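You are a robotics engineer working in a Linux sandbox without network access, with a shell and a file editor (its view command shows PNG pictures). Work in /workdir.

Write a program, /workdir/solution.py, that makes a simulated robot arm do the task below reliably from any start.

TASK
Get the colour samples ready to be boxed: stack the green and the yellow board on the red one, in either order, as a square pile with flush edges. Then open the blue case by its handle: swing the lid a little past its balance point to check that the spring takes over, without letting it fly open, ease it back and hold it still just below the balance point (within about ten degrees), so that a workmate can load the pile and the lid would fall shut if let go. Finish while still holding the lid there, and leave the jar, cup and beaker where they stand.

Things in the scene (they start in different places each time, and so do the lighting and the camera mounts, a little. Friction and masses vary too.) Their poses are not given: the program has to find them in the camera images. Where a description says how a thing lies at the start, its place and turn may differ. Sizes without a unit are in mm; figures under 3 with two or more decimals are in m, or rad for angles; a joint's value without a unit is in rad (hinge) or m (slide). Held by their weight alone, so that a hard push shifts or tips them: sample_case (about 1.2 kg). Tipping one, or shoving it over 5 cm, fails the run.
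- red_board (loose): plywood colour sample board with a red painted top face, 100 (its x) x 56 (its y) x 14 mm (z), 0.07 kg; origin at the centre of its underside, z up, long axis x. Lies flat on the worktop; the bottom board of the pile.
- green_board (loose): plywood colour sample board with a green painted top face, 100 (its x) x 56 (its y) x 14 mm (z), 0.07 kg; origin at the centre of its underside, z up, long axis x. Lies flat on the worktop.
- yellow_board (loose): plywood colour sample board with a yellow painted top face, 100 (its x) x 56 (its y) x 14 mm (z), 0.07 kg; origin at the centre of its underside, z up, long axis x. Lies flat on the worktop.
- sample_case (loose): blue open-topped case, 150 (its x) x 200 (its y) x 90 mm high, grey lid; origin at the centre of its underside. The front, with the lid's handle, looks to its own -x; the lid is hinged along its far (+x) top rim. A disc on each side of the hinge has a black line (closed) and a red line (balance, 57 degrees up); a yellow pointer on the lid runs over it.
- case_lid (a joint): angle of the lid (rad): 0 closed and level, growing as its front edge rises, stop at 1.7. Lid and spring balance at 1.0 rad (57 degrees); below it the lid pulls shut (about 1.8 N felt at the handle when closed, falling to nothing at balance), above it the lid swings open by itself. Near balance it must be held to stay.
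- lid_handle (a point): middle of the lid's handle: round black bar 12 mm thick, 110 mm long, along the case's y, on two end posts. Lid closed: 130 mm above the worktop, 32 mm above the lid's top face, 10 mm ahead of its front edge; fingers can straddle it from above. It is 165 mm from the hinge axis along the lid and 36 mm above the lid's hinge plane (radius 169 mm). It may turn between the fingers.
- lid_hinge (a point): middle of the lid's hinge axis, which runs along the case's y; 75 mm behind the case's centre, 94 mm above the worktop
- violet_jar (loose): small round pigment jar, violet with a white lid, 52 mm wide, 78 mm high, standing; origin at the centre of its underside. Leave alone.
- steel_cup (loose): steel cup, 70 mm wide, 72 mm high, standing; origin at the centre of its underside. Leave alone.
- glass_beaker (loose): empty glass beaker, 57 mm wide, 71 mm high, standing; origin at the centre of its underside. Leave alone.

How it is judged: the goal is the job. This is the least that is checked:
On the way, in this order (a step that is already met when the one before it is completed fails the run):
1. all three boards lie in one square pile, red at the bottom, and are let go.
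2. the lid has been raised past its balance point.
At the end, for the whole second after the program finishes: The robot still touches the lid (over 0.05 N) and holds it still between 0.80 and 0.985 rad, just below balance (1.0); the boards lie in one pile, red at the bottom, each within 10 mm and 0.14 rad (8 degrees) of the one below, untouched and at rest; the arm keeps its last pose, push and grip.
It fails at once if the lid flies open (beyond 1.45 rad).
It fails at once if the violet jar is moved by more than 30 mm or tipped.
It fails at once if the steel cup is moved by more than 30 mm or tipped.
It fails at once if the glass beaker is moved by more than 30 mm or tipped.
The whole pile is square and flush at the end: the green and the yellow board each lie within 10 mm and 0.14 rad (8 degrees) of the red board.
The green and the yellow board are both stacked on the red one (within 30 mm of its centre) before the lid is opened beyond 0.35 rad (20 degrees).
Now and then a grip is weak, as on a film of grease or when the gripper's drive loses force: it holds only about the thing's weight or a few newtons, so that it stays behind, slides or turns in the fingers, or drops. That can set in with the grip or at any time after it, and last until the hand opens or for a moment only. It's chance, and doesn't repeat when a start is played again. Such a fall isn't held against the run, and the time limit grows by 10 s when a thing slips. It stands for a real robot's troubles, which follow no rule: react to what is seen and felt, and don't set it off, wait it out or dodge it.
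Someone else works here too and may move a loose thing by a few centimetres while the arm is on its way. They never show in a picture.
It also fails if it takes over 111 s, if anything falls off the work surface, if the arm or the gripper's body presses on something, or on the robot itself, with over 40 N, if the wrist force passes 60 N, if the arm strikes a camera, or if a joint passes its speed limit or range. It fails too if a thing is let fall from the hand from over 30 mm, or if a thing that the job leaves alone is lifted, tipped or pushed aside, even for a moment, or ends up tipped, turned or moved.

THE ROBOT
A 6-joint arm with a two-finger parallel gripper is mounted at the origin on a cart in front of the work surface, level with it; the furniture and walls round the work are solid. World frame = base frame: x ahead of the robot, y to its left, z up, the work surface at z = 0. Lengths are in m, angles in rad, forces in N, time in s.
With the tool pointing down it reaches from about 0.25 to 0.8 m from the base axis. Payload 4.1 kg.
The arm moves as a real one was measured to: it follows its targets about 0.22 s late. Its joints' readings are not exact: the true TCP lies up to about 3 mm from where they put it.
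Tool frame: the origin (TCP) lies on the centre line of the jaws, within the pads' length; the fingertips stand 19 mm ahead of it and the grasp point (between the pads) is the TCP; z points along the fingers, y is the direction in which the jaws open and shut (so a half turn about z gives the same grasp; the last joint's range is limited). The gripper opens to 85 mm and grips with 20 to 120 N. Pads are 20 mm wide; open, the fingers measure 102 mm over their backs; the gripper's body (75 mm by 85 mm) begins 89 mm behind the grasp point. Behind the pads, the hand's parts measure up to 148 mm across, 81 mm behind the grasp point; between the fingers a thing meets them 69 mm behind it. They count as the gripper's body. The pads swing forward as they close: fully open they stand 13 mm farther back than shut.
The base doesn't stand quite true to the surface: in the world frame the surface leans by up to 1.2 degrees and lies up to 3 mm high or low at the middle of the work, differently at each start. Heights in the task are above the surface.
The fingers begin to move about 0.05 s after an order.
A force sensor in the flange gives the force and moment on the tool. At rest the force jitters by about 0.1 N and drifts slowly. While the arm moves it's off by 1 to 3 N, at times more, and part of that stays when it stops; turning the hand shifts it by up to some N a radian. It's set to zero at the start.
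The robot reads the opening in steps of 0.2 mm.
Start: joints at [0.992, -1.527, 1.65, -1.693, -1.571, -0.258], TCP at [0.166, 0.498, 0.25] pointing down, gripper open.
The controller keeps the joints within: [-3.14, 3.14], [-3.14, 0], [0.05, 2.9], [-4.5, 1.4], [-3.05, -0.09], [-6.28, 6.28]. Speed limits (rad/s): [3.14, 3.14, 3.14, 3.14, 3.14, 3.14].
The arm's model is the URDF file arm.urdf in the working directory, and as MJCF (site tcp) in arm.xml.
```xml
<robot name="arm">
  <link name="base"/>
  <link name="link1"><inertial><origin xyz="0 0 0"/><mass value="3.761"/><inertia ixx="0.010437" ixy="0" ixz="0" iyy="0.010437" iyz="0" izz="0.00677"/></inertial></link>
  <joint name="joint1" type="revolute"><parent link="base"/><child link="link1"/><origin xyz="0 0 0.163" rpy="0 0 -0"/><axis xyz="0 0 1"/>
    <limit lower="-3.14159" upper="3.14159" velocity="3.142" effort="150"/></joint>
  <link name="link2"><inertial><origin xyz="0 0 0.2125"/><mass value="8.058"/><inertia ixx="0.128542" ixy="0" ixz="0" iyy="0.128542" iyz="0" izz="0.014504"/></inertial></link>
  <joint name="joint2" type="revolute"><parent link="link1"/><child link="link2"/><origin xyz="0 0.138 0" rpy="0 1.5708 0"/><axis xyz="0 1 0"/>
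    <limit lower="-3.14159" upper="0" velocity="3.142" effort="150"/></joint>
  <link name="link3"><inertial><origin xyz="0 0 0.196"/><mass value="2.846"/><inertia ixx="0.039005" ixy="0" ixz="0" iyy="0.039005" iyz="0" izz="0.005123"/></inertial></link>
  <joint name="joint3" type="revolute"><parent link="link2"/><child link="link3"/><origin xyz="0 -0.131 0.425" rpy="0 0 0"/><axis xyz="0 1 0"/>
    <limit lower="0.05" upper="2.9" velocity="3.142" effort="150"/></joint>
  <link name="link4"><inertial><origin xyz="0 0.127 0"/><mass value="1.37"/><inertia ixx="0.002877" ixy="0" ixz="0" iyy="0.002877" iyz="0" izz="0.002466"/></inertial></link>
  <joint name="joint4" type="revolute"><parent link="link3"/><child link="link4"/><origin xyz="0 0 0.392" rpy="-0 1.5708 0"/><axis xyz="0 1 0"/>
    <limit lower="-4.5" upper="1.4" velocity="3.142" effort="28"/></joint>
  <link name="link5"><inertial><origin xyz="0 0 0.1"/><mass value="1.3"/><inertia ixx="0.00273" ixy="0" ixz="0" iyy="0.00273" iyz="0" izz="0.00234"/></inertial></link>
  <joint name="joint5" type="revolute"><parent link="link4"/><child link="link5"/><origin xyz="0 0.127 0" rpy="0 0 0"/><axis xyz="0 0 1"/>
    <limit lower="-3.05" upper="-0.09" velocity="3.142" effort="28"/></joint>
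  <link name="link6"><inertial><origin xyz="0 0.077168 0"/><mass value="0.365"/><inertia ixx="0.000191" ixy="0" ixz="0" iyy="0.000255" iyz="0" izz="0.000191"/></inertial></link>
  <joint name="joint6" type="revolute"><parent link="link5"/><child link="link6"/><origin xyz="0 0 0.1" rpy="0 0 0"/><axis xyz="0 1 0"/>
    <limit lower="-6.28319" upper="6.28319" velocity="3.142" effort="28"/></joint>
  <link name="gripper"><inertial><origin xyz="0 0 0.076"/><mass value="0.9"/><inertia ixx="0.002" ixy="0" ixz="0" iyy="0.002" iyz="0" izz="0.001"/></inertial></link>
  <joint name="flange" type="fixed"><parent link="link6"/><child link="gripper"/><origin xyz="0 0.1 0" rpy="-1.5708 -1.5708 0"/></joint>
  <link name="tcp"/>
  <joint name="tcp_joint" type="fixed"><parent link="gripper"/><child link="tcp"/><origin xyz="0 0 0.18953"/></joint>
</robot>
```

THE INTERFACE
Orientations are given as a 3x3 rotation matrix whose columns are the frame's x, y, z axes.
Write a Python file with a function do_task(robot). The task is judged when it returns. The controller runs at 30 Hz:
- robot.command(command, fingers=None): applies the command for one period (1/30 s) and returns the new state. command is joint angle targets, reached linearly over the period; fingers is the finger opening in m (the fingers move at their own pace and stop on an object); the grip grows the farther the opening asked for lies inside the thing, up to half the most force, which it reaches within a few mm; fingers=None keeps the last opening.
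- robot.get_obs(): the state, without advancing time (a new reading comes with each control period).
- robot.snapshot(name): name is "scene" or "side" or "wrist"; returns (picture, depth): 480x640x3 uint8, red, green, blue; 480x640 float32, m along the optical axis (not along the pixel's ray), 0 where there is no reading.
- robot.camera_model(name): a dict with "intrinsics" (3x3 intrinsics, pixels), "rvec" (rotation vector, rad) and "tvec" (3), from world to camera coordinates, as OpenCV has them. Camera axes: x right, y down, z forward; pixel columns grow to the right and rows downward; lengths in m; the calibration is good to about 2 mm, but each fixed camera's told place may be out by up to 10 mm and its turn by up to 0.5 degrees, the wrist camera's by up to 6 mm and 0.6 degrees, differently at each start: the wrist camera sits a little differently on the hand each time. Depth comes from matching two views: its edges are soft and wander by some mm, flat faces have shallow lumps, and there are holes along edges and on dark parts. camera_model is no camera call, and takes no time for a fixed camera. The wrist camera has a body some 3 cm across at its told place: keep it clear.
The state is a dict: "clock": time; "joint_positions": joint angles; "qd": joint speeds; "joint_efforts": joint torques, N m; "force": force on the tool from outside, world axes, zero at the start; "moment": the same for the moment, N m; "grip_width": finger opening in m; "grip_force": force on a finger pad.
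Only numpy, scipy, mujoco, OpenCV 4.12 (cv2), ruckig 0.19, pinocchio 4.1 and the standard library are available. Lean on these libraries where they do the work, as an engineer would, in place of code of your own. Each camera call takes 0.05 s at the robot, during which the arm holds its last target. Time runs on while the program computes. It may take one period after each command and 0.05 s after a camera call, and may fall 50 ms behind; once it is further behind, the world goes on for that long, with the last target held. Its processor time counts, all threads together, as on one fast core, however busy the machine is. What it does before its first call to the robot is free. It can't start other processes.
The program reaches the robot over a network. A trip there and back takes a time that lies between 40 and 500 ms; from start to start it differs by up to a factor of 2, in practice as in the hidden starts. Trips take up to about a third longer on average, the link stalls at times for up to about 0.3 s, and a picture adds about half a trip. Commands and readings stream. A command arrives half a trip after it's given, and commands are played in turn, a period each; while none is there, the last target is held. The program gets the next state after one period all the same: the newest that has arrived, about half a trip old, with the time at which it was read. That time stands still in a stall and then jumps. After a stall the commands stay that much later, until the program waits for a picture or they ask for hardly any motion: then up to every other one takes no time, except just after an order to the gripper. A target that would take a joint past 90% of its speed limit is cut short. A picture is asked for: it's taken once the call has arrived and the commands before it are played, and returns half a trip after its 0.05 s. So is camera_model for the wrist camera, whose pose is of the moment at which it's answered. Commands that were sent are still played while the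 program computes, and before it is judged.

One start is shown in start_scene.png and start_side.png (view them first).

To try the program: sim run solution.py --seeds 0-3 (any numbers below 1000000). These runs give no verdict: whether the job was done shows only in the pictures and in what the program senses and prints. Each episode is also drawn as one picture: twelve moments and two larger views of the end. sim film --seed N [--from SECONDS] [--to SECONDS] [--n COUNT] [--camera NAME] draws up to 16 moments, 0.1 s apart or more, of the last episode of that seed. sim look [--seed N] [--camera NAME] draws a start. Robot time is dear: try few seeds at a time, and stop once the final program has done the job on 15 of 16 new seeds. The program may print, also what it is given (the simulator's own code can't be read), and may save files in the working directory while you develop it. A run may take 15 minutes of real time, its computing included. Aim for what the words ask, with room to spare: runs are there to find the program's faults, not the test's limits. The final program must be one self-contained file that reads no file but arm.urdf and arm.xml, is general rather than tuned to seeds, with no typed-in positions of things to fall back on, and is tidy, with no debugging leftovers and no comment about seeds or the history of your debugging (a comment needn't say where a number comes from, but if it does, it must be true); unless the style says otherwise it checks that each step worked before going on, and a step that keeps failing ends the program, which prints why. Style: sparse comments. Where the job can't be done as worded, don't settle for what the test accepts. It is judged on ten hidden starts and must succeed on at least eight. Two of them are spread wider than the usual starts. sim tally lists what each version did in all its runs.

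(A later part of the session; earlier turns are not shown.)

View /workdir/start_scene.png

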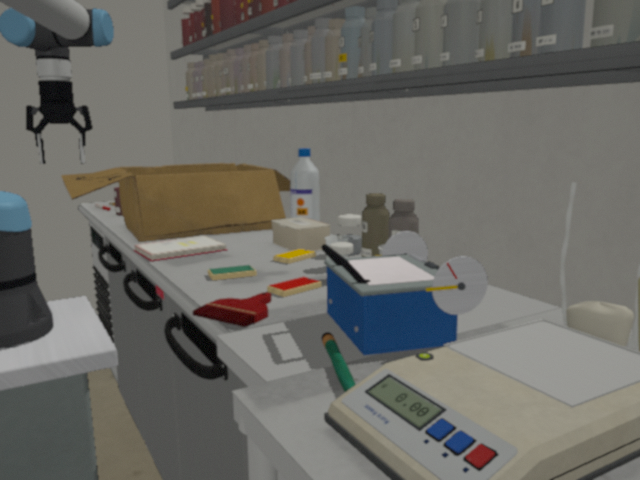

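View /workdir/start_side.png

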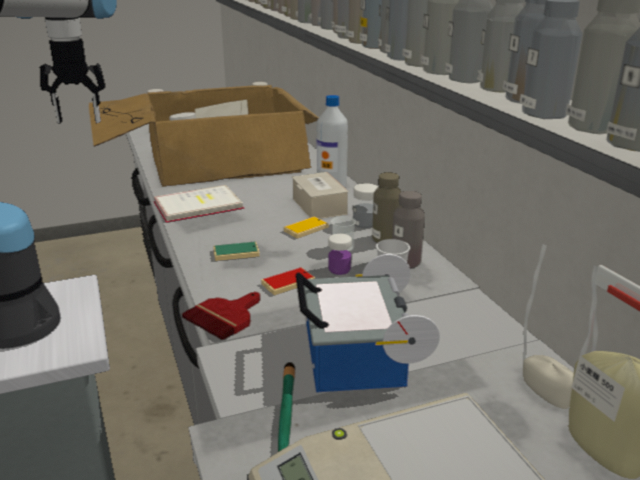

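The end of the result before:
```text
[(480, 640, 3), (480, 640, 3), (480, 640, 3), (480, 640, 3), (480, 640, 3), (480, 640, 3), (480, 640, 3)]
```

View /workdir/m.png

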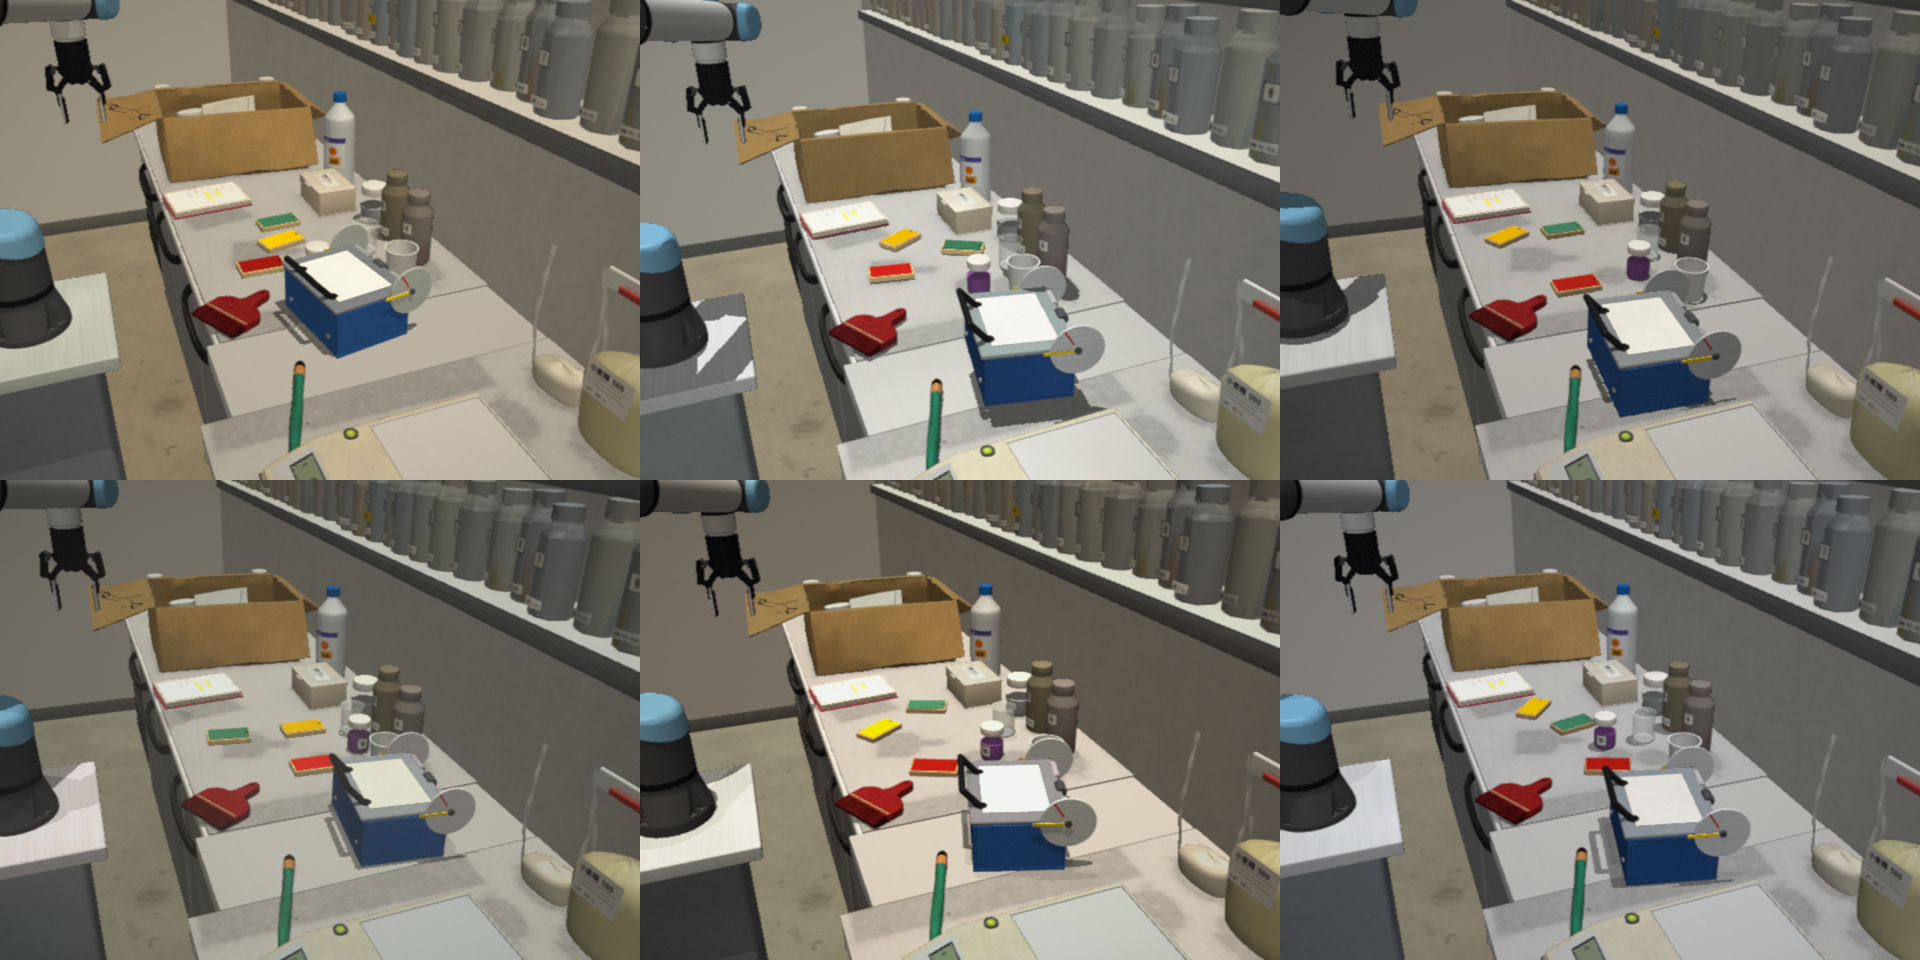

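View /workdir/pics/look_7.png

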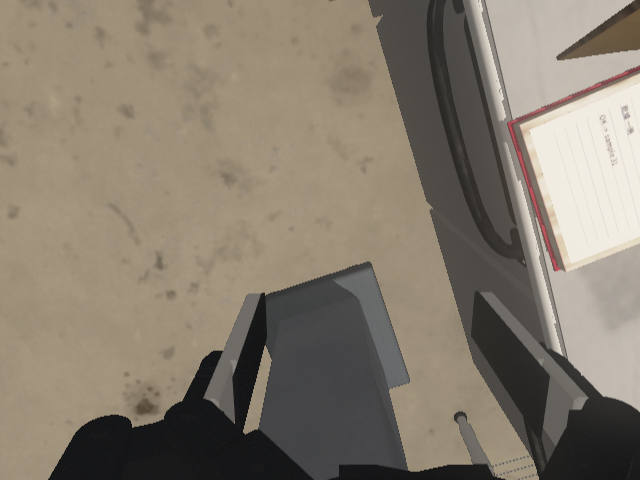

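```bash
cd /workdir; mkdir -p d; cat > p0.py <<'E'
import numpy as np, pickle, time
def do_task(robot):
    out={}
    print(robot.get_obs())
    for n in ['scene','side','wrist']:
        t=robot.get_obs()['clock']
        im,d=robot.snapshot(n); t1=robot.get_obs()['clock']; m=robot.camera_model(n)
        out[n]=(im,d,m); print(n,m,t,t1,robot.get_obs()['clock'])
    out['obs']=robot.get_obs()
    q=out['obs']['joint_positions']
    for i in range(10): print(robot.command(q)['clock'])
    pickle.dump(out,open('d/p0.pkl','wb'))
E
time sim run p0.py --seeds 1; ls d pics
```

```text
seed 1: ran (3.45 s)
  peaks (forces smoothed over 0.04 s; joint_speed as a share of its limit): {'wrist_N': 0.02, 'joint_speed': 0.0}
  printed:
    {'clock': 0.0, 'joint_positions': array([ 0.991896, -1.527096,  1.649604, -1.6932  , -1.5708  , -0.258096]), 'qd': array([-0.00037362,  0.00051383, -0.00229678, -0.00018044,  0.00255826,
            0.00221104]), 'joint_efforts': array([ -0.43889309, -24.61943303, -22.94704663,  -2.59026771,
             0.04804431,   0.06287718]), 'force': array([0., 0., 0.]), 'moment': array([0.00670959, 0.0044728 , 0.00252825]), 'grip_force': 0.0, 'grip_width': 0.085488}
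    scene {'intrinsics': array([[565.91272191,   0.        , 310.27243484],
           [  0.        , 565.91272191, 242.65860994],
           [  0.        ,   0.        ,   1.        ]]), 'rvec': array([ 1.73788588, -0.44910125,  0.33816225]), 'tvec': array([-0.527696  ,  0.15856318,  0.93145395])} 0.0 0.3167 0.3167
    side {'intrinsics': array([[641.86217846,   0.        , 314.18820463],
           [  0.        , 641.86217846, 243.52844775],
           [  0.        ,   0.        ,   1.        ]]), 'rvec': array([ 2.02902133, -0.37806791,  0.19093976]), 'tvec': array([-0.54465478,  0.15722842,  1.22148923])} 0.3167 0.7 0.7
    wrist {'intrinsics': array([[459.06649407,   0.        , 325.50141878],
           [  0.        , 459.06649407, 233.96351776],
           [  0.        ,   0.        ,   1.        ]]), 'rvec': array([-2.83901476,  0.46022568,  0.06199627]), 'tvec': array([0.02149257, 0.47079599, 0.56617623])} 0.7 1.2667 1.55
    1.5833
    1.6083
    1.6333
    1.6667
    1.7
    1.75
    1.7833
    1.8083
    1.8417
    1.875
seed 1 drawn, picture: /workdir/pics/film_1_1.png
1 run
d:
p0.pkl

pics:
film_1_1.png
look_1.png
look_2.png
look_3.png
look_4.png
look_5.png
look_6.png
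look_7.png

real	0m8.299s
user	0m0.027s
sys	0m0.000s
```

```bash
cd /workdir; cat > u.py <<'E'
import numpy as np,cv2,pickle,mujoco
M=mujoco.MjModel.from_xml_path('arm.xml');D=mujoco.MjData(M)
def fk(q):
    D.qpos[:]=q;mujoco.mj_kinematics(M,D);T=np.eye(4);T[:3,:3]=D.site_xmat[0].reshape(3,3);T[:3,3]=D.site_xpos[0];return T
def pose(m):
    R=cv2.Rodrigues(np.array(m['rvec']))[0];T=np.eye(4);T[:3,:3]=R.T;T[:3,3]=-R.T@m['tvec'];return T
def cloud(d,m):
    K=m['intrinsics'];v,u=np.mgrid[:480,:640];P=np.dstack([(u-K[0,2])/K[0,0]*d,(v-K[1,2])/K[1,1]*d,d]);T=pose(m);return P@T[:3,:3].T+T[:3,3]
E
python -c "
from u import *
np.set_printoptions(precision=4,suppress=True)
o=pickle.load(open('d/p0.pkl','rb'))
T=fk(o['obs']['joint_positions']);print(T)
print(np.linalg.inv(T)@pose(o['wrist'][2]))
top=np.zeros((1000,700,3),np.uint8);H=np.full((1000,700),-1.)
for n in ['scene','side']:
  im,d,m=o[n];print(pose(m));P=cloud(d,m)[d>0];c=im[d>0]
  k=(P[:,2]>-.05)&(P[:,2]<.35);P=P[k];c=c[k]
  for i in np.argsort(P[:,2]):
    x=int((P[i,0]+.1)/.002);y=int((1.-P[i,1])/.002)
    if 0<=x<699 and 0<=y<999: top[y:y+2,x:x+2]=c[i,::-1];H[y:y+2,x:x+2]=P[i,2]
h=cv2.applyColorMap(np.clip(H/.3*255,0,255).astype(np.uint8),cv2.COLORMAP_JET)
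im,d,m=o['side'];P=cloud(d,m)[d>0]
s=np.zeros((1000,700,3),np.uint8)
for n in ['scene','side']:
  im,d,m=o[n];P=cloud(d,m)[d>0];c=im[d>0]
  k=abs(P[:,1])<.5
  for p,cc in zip(P[k],c[k]):
    x=int((p[0]+.1)/.002);y=int((1.-p[2])/.002)
    if 0<=x<699 and 0<=y<999: s[y,x]=cc[::-1]
A=[top,h,s]
for a in A:
  for i in range(0,1000,50): cv2.line(a,(0,i),(700,i),(90,90,90),1);cv2.putText(a,'%.1f'%(1-i*.002),(0,i),0,.4,(255,255,255))
  for i in range(0,700,50): cv2.line(a,(i,0),(i,1000),(90,90,90),1);cv2.putText(a,'%.1f'%(i*.002-.1),(i,20),0,.4,(255,255,255))
cv2.imwrite('m.png',np.hstack(A))
"
```

View /workdir/m.png

View /workdir/pics/film_1_1.png

```text
[[ 0.3153  0.949  -0.      0.1655]
 [ 0.949  -0.3153 -0.0001  0.4982]
 [-0.0001 -0.     -1.      0.2502]
 [ 0.      0.      0.      1.    ]]
[[-0.0006 -0.9642 -0.265   0.0791]
 [ 1.     -0.0006 -0.0001 -0.0212]
 [-0.0001 -0.265   0.9642 -0.171 ]
 [ 0.      0.      0.      1.    ]]
[[ 0.8813 -0.114   0.4586  0.056 ]
 [-0.4722 -0.1772  0.8635 -1.0254]
 [-0.0172 -0.9775 -0.21    0.3416]
 [ 0.      0.      0.      1.    ]]
[[ 0.9382 -0.1837  0.2935  0.1814]
 [-0.3452 -0.4319  0.8333 -1.1379]
 [-0.0263 -0.883  -0.4686  0.6969]
 [ 0.      0.      0.      1.    ]]
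```

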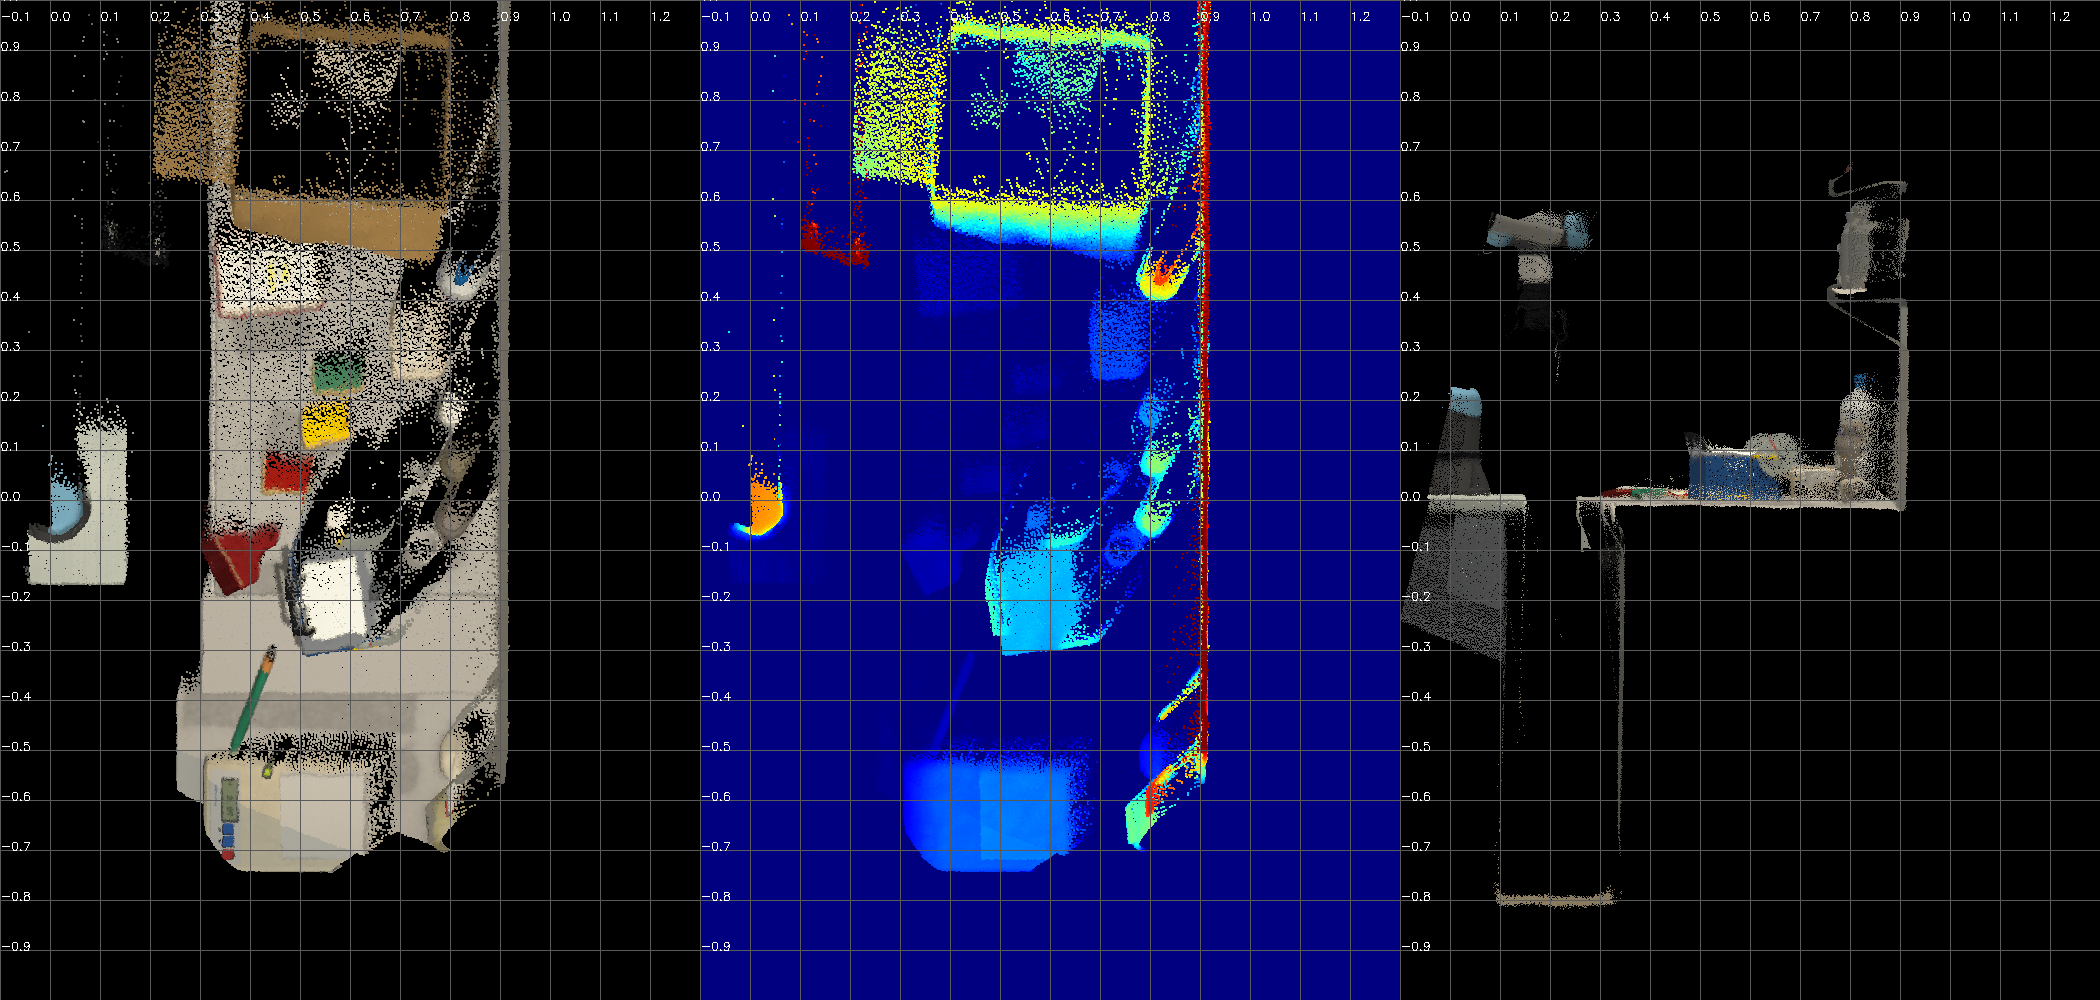

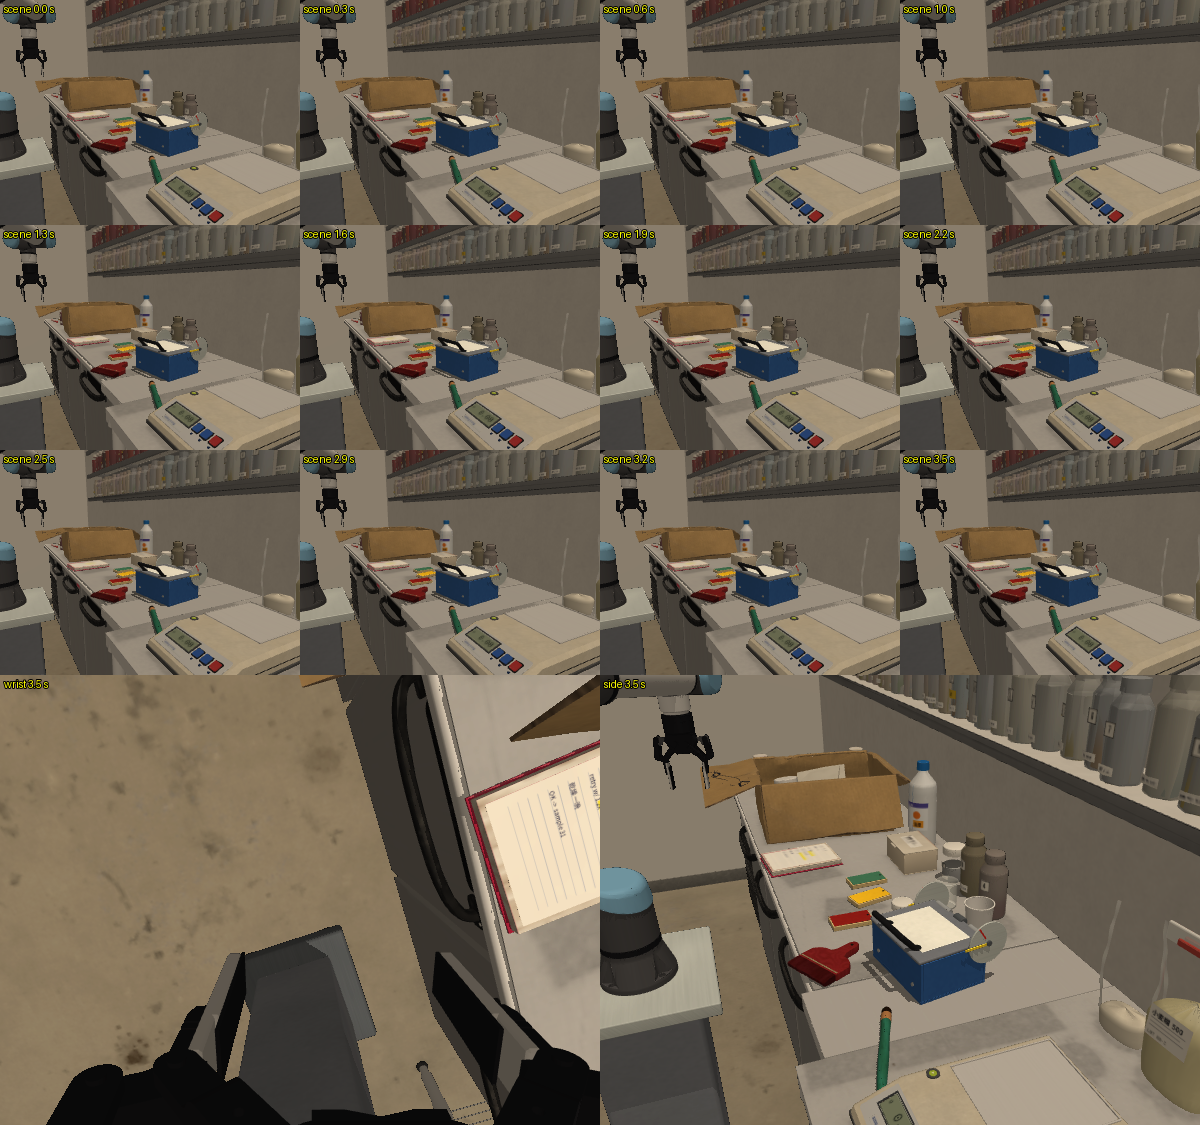

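```bash
cd /workdir; cat > p1.py <<'E'
import numpy as np, pickle, mujoco, cv2, os
from scipy.spatial.transform import Rotation as Rot
M=mujoco.MjModel.from_xml_path('arm.xml');D=mujoco.MjData(M)
def fk(q):
    D.qpos[:]=q;mujoco.mj_kinematics(M,D);return D.site_xpos[0].copy(),D.site_xmat[0].reshape(3,3).copy()
def ik(p,R,q):
    q=q.copy();J=np.zeros((6,6))
    for _ in range(30):
        p0,R0=fk(q);e=np.r_[p-p0,cv2.Rodrigues(R@R0.T)[0].ravel()]
        if abs(e).max()<2e-5:break
        mujoco.mj_comPos(M,D);mujoco.mj_jacSite(M,D,J[:3],J[3:],0);q+=np.linalg.solve(J,e)
    return q
def down(y): return np.array([[np.cos(y),np.sin(y),0],[np.sin(y),-np.cos(y),0],[0,0,-1]])
def cloud(d,m):
    K=m['intrinsics'];v,u=np.mgrid[:480,:640];P=np.dstack([(u-K[0,2])/K[0,0]*d,(v-K[1,2])/K[1,1]*d,d]);R=cv2.Rodrigues(m['rvec'])[0];return (P-m['tvec'])@R
def do_task(robot):
    out=[];log=[];S={'q':robot.get_obs()['joint_positions'].copy()}
    def cmd(q,f=None):
        o=robot.command(q,f);S['q']=q;log.append((q,o));return o
    def move(p,R,T,f=None):
        p0,R0=fk(S['q']);w=Rot.from_matrix(R@R0.T).as_rotvec();n=int(T*30)
        for i in range(1,n+1):
            s=i/n;s=s**3*(10-15*s+6*s*s);cmd(ik(p0+s*(np.array(p)-p0),Rot.from_rotvec(w*s).as_matrix()@R0,S['q']),f)
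        for i in range(18):cmd(S['q'],f)
    def snap(n,tag):
        im,d=robot.snapshot(n);o=robot.get_obs();m=robot.camera_model(n);out.append((tag,im,d,m,o));return im,d,m
    im,d,m=snap('side','side');snap('scene','scene');snap('wrist','start')
    P=cloud(d,m);h=cv2.cvtColor(im,cv2.COLOR_RGB2HSV)
    k=(abs(h[...,0].astype(int)-24)<8)&(h[...,1]>180)&(d>0)&(P[...,2]<.03)&(abs(P[...,1]-.15)<.22)&(P[...,0]<.75)
    y=np.median(P[k],0)
    k=(abs(h[...,0].astype(int)-108)<8)&(h[...,1]>150)&(d>0)&(P[...,2]<.1)&(P[...,1]<0.05)&(P[...,0]>.4)&(P[...,1]>-.48)
    c=np.r_[np.percentile(P[k][:,0],3),np.percentile(P[k][:,1],3)+.1]
    print(y,c)
    move([.48,.14,.26],down(np.pi),2.5);snap('wrist','survey')
    move([y[0],y[1],.12],down(np.pi),1.5);snap('wrist','h120')
    move([y[0],y[1],.12],down(np.pi),.3,.056);snap('wrist','f56')
    move([y[0],y[1],.12],down(np.pi),.3,.012);snap('wrist','f12')
    move([y[0],y[1],.12],down(np.pi),.3,.085)
    move([y[0],y[1],.07],down(np.pi),1.);snap('wrist','h70')
    move([y[0],y[1],.26],down(np.pi),1.)
    move([c[0]+.03,c[1],.28],down(np.pi/2),2.);snap('wrist','case')
    R=Rot.from_rotvec([0,-.3,0]).as_matrix()@down(np.pi/2)
    move([c[0]-.03,c[1],.2],R,1.5,.05);snap('wrist','case2')
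    n=len([f for f in os.listdir('d') if f.startswith('p1')])
    pickle.dump((out,log),open(f'd/p1_{os.getpid()}_{int(y[0]*1e4)}.pkl','wb'))
E
time sim run p1.py --seeds 1-3; ls d
```

```text
seed 1: ran (24.03 s)
  peaks (forces smoothed over 0.04 s; joint_speed as a share of its limit): {'wrist_N': 1.14, 'joint_speed': 0.68}
  printed:
    [0.55009537 0.14375412 0.00548687] [ 0.48430195 -0.20496095]
seed 2: ran (22.25 s)
  peaks (forces smoothed over 0.04 s; joint_speed as a share of its limit): {'wrist_N': 1.56, 'joint_speed': 0.68}; upsets: ['green_board was moved 19 mm at 6.4 s']
  printed:
    [0.53839575 0.27705277 0.02491044] [ 0.50061847 -0.30157013]
seed 3: ran (22.74 s)
  peaks (forces smoothed over 0.04 s; joint_speed as a share of its limit): {'wrist_N': 1.08, 'joint_speed': 0.68}; upsets: ['green_board was moved 25 mm at 3.4 s']
  printed:
    [ 0.44963474  0.249507   -0.00283991] [ 0.47394774 -0.34142579]
seed 1 drawn, picture: /workdir/pics/film_4_1.png
seed 2 drawn, picture: /workdir/pics/film_4_2.png
seed 3 drawn, picture: /workdir/pics/film_4_3.png
3 run
p0.pkl
p1_1073_5500.pkl
p1_1075_5383.pkl
p1_1078_4496.pkl

real	0m25.583s
user	0m0.025s
sys	0m0.004s
```

```bash
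cd /workdir; python -c "
from u import *
import glob
np.set_printoptions(precision=4,suppress=True,linewidth=150)
for j,f in enumerate(sorted(glob.glob('d/p1_*'))):
  out,log=pickle.load(open(f,'rb'))
  ims=[]
  for tag,im,d,m,o in out[2:]:
    X=np.linalg.inv(fk(o['joint_positions']))@pose(m)
    print(tag,X[:3,3],cv2.Rodrigues(X[:3,:3])[0].ravel(),o['grip_width'],o['force'],m['intrinsics'][[0,0,1],[0,2,2]])
    ims.append(im[...,::-1])
  cv2.imwrite(f'm{j}.png',np.vstack([np.hstack(ims[:4]),np.hstack(ims[4:8])]))
  if j==0:
    hs=[]
    for tag,im,d,m,o in out[2:]:
      h=cv2.applyColorMap(np.clip((cloud(d,m)[...,2]+.02)/.16*255,0,255).astype(np.uint8),cv2.COLORMAP_TURBO);h[d==0]=0;hs.append(h)
    cv2.imwrite('m.png',np.vstack([np.hstack(hs[:4]),np.hstack(hs[4:8])]))
"
```

View /workdir/m0.png

View /workdir/m.png

View /workdir/m1.png

```text
start [ 0.0791 -0.0212 -0.171 ] [-0.2106 -0.2105  1.5611] 0.085488 [-0.1122 -0.1903  0.4653] [459.0665 325.5014 233.9635]
survey [ 0.079  -0.0212 -0.171 ] [-0.2106 -0.2105  1.5611] 0.085488 [-0.2302  6.404   0.3266] [459.0665 325.5014 233.9635]
h120 [ 0.0791 -0.0212 -0.171 ] [-0.2106 -0.2106  1.5611] 0.085488 [0.0035 6.6236 0.8033] [459.0665 325.5014 233.9635]
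f56 [ 0.0791 -0.0212 -0.171 ] [-0.2106 -0.2106  1.5611] 0.055951999999999995 [-0.2182  6.7239  0.731 ] [459.0665 325.5014 233.9635]
f12 [ 0.0791 -0.0212 -0.171 ] [-0.2106 -0.2105  1.5611] 0.012064 [-0.3304  6.2722  0.6129] [459.0665 325.5014 233.9635]
h70 [ 0.0791 -0.0212 -0.171 ] [-0.2106 -0.2106  1.5611] 0.085072 [-0.229   7.1345 -0.0665] [459.0665 325.5014 233.9635]
case [ 0.079  -0.0212 -0.171 ] [-0.2106 -0.2106  1.5612] 0.085072 [1.3884 0.8165 0.1069] [459.0665 325.5014 233.9635]
case2 [ 0.0791 -0.0212 -0.171 ] [-0.2106 -0.2105  1.5611] 0.04992 [0.1515 1.1883 0.7994] [459.0665 325.5014 233.9635]
start [ 0.0791 -0.0212 -0.171 ] [-0.2106 -0.2105  1.5611] 0.085488 [-0.1234  0.1036  0.0685] [459.0665 325.5014 233.9635]
survey [ 0.0791 -0.0212 -0.171 ] [-0.2106 -0.2106  1.5611] 0.085488 [-0.5924  1.861   0.7934] [459.0665 325.5014 233.9635]
h120 [ 0.0791 -0.0211 -0.1709] [-0.2106 -0.2106  1.5612] 0.085488 [-1.2072  1.7523  0.3821] [459.0665 325.5014 233.9635]
f56 [ 0.0791 -0.0211 -0.171 ] [-0.2106 -0.2105  1.5611] 0.055951999999999995 [-1.3637  1.6187  0.1507] [459.0665 325.5014 233.9635]
f12 [ 0.0791 -0.0212 -0.171 ] [-0.2106 -0.2105  1.5612] 0.012064 [-1.2835  1.7599  0.4031] [459.0665 325.5014 233.9635]
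h70 [ 0.0791 -0.0211 -0.1709] [-0.2106 -0.2106  1.5611] 0.085072 [-1.5972  1.5835  0.8691] [459.0665 325.5014 233.9635]
case [ 0.079  -0.0211 -0.171 ] [-0.2106 -0.2106  1.5612] 0.085072 [0.1648 0.3913 0.02  ] [459.0665 325.5014 233.9635]
case2 [ 0.0791 -0.0212 -0.1709] [-0.2106 -0.2105  1.5611] 0.04992 [-0.0455  0.1574  0.0104] [459.0665 325.5014 233.9635]
start [ 0.0791 -0.0212 -0.171 ] [-0.2106 -0.2105  1.5611] 0.085488 [-0.1041  0.1765 -0.0427] [459.0665 325.5014 233.9635]
survey [ 0.079  -0.0212 -0.171 ] [-0.2106 -0.2105  1.5611] 0.085488 [-2.5797 -0.3014 -0.1712] [459.0665 325.5014 233.9635]
h120 [ 0.0791 -0.0212 -0.171 ] [-0.2106 -0.2106  1.5611] 0.085488 [-2.3945 -1.3069 -0.7999] [459.0665 325.5014 233.9635]
f56 [ 0.0791 -0.0212 -0.171 ] [-0.2106 -0.2106  1.5611] 0.055951999999999995 [-1.835  -1.327  -0.6526] [459.0665 325.5014 233.9635]
f12 [ 0.0791 -0.0212 -0.171 ] [-0.2106 -0.2106  1.5611] 0.012064 [-2.5362 -1.3622 -0.1427] [459.0665 325.5014 233.9635]
h70 [ 0.0791 -0.0212 -0.171 ] [-0.2106 -0.2106  1.5611] 0.085072 [-1.6455 -0.2415 -0.4813] [459.0665 325.5014 233.9635]
case [ 0.079  -0.0212 -0.171 ] [-0.2106 -0.2106  1.5612] 0.085072 [ 0.27   -0.3187 -0.2621] [459.0665 325.5014 233.9635]
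case2 [ 0.0791 -0.0212 -0.171 ] [-0.2106 -0.2105  1.5611] 0.04992 [-0.0862 -0.288  -0.3188] [459.0665 325.5014 233.9635]
```

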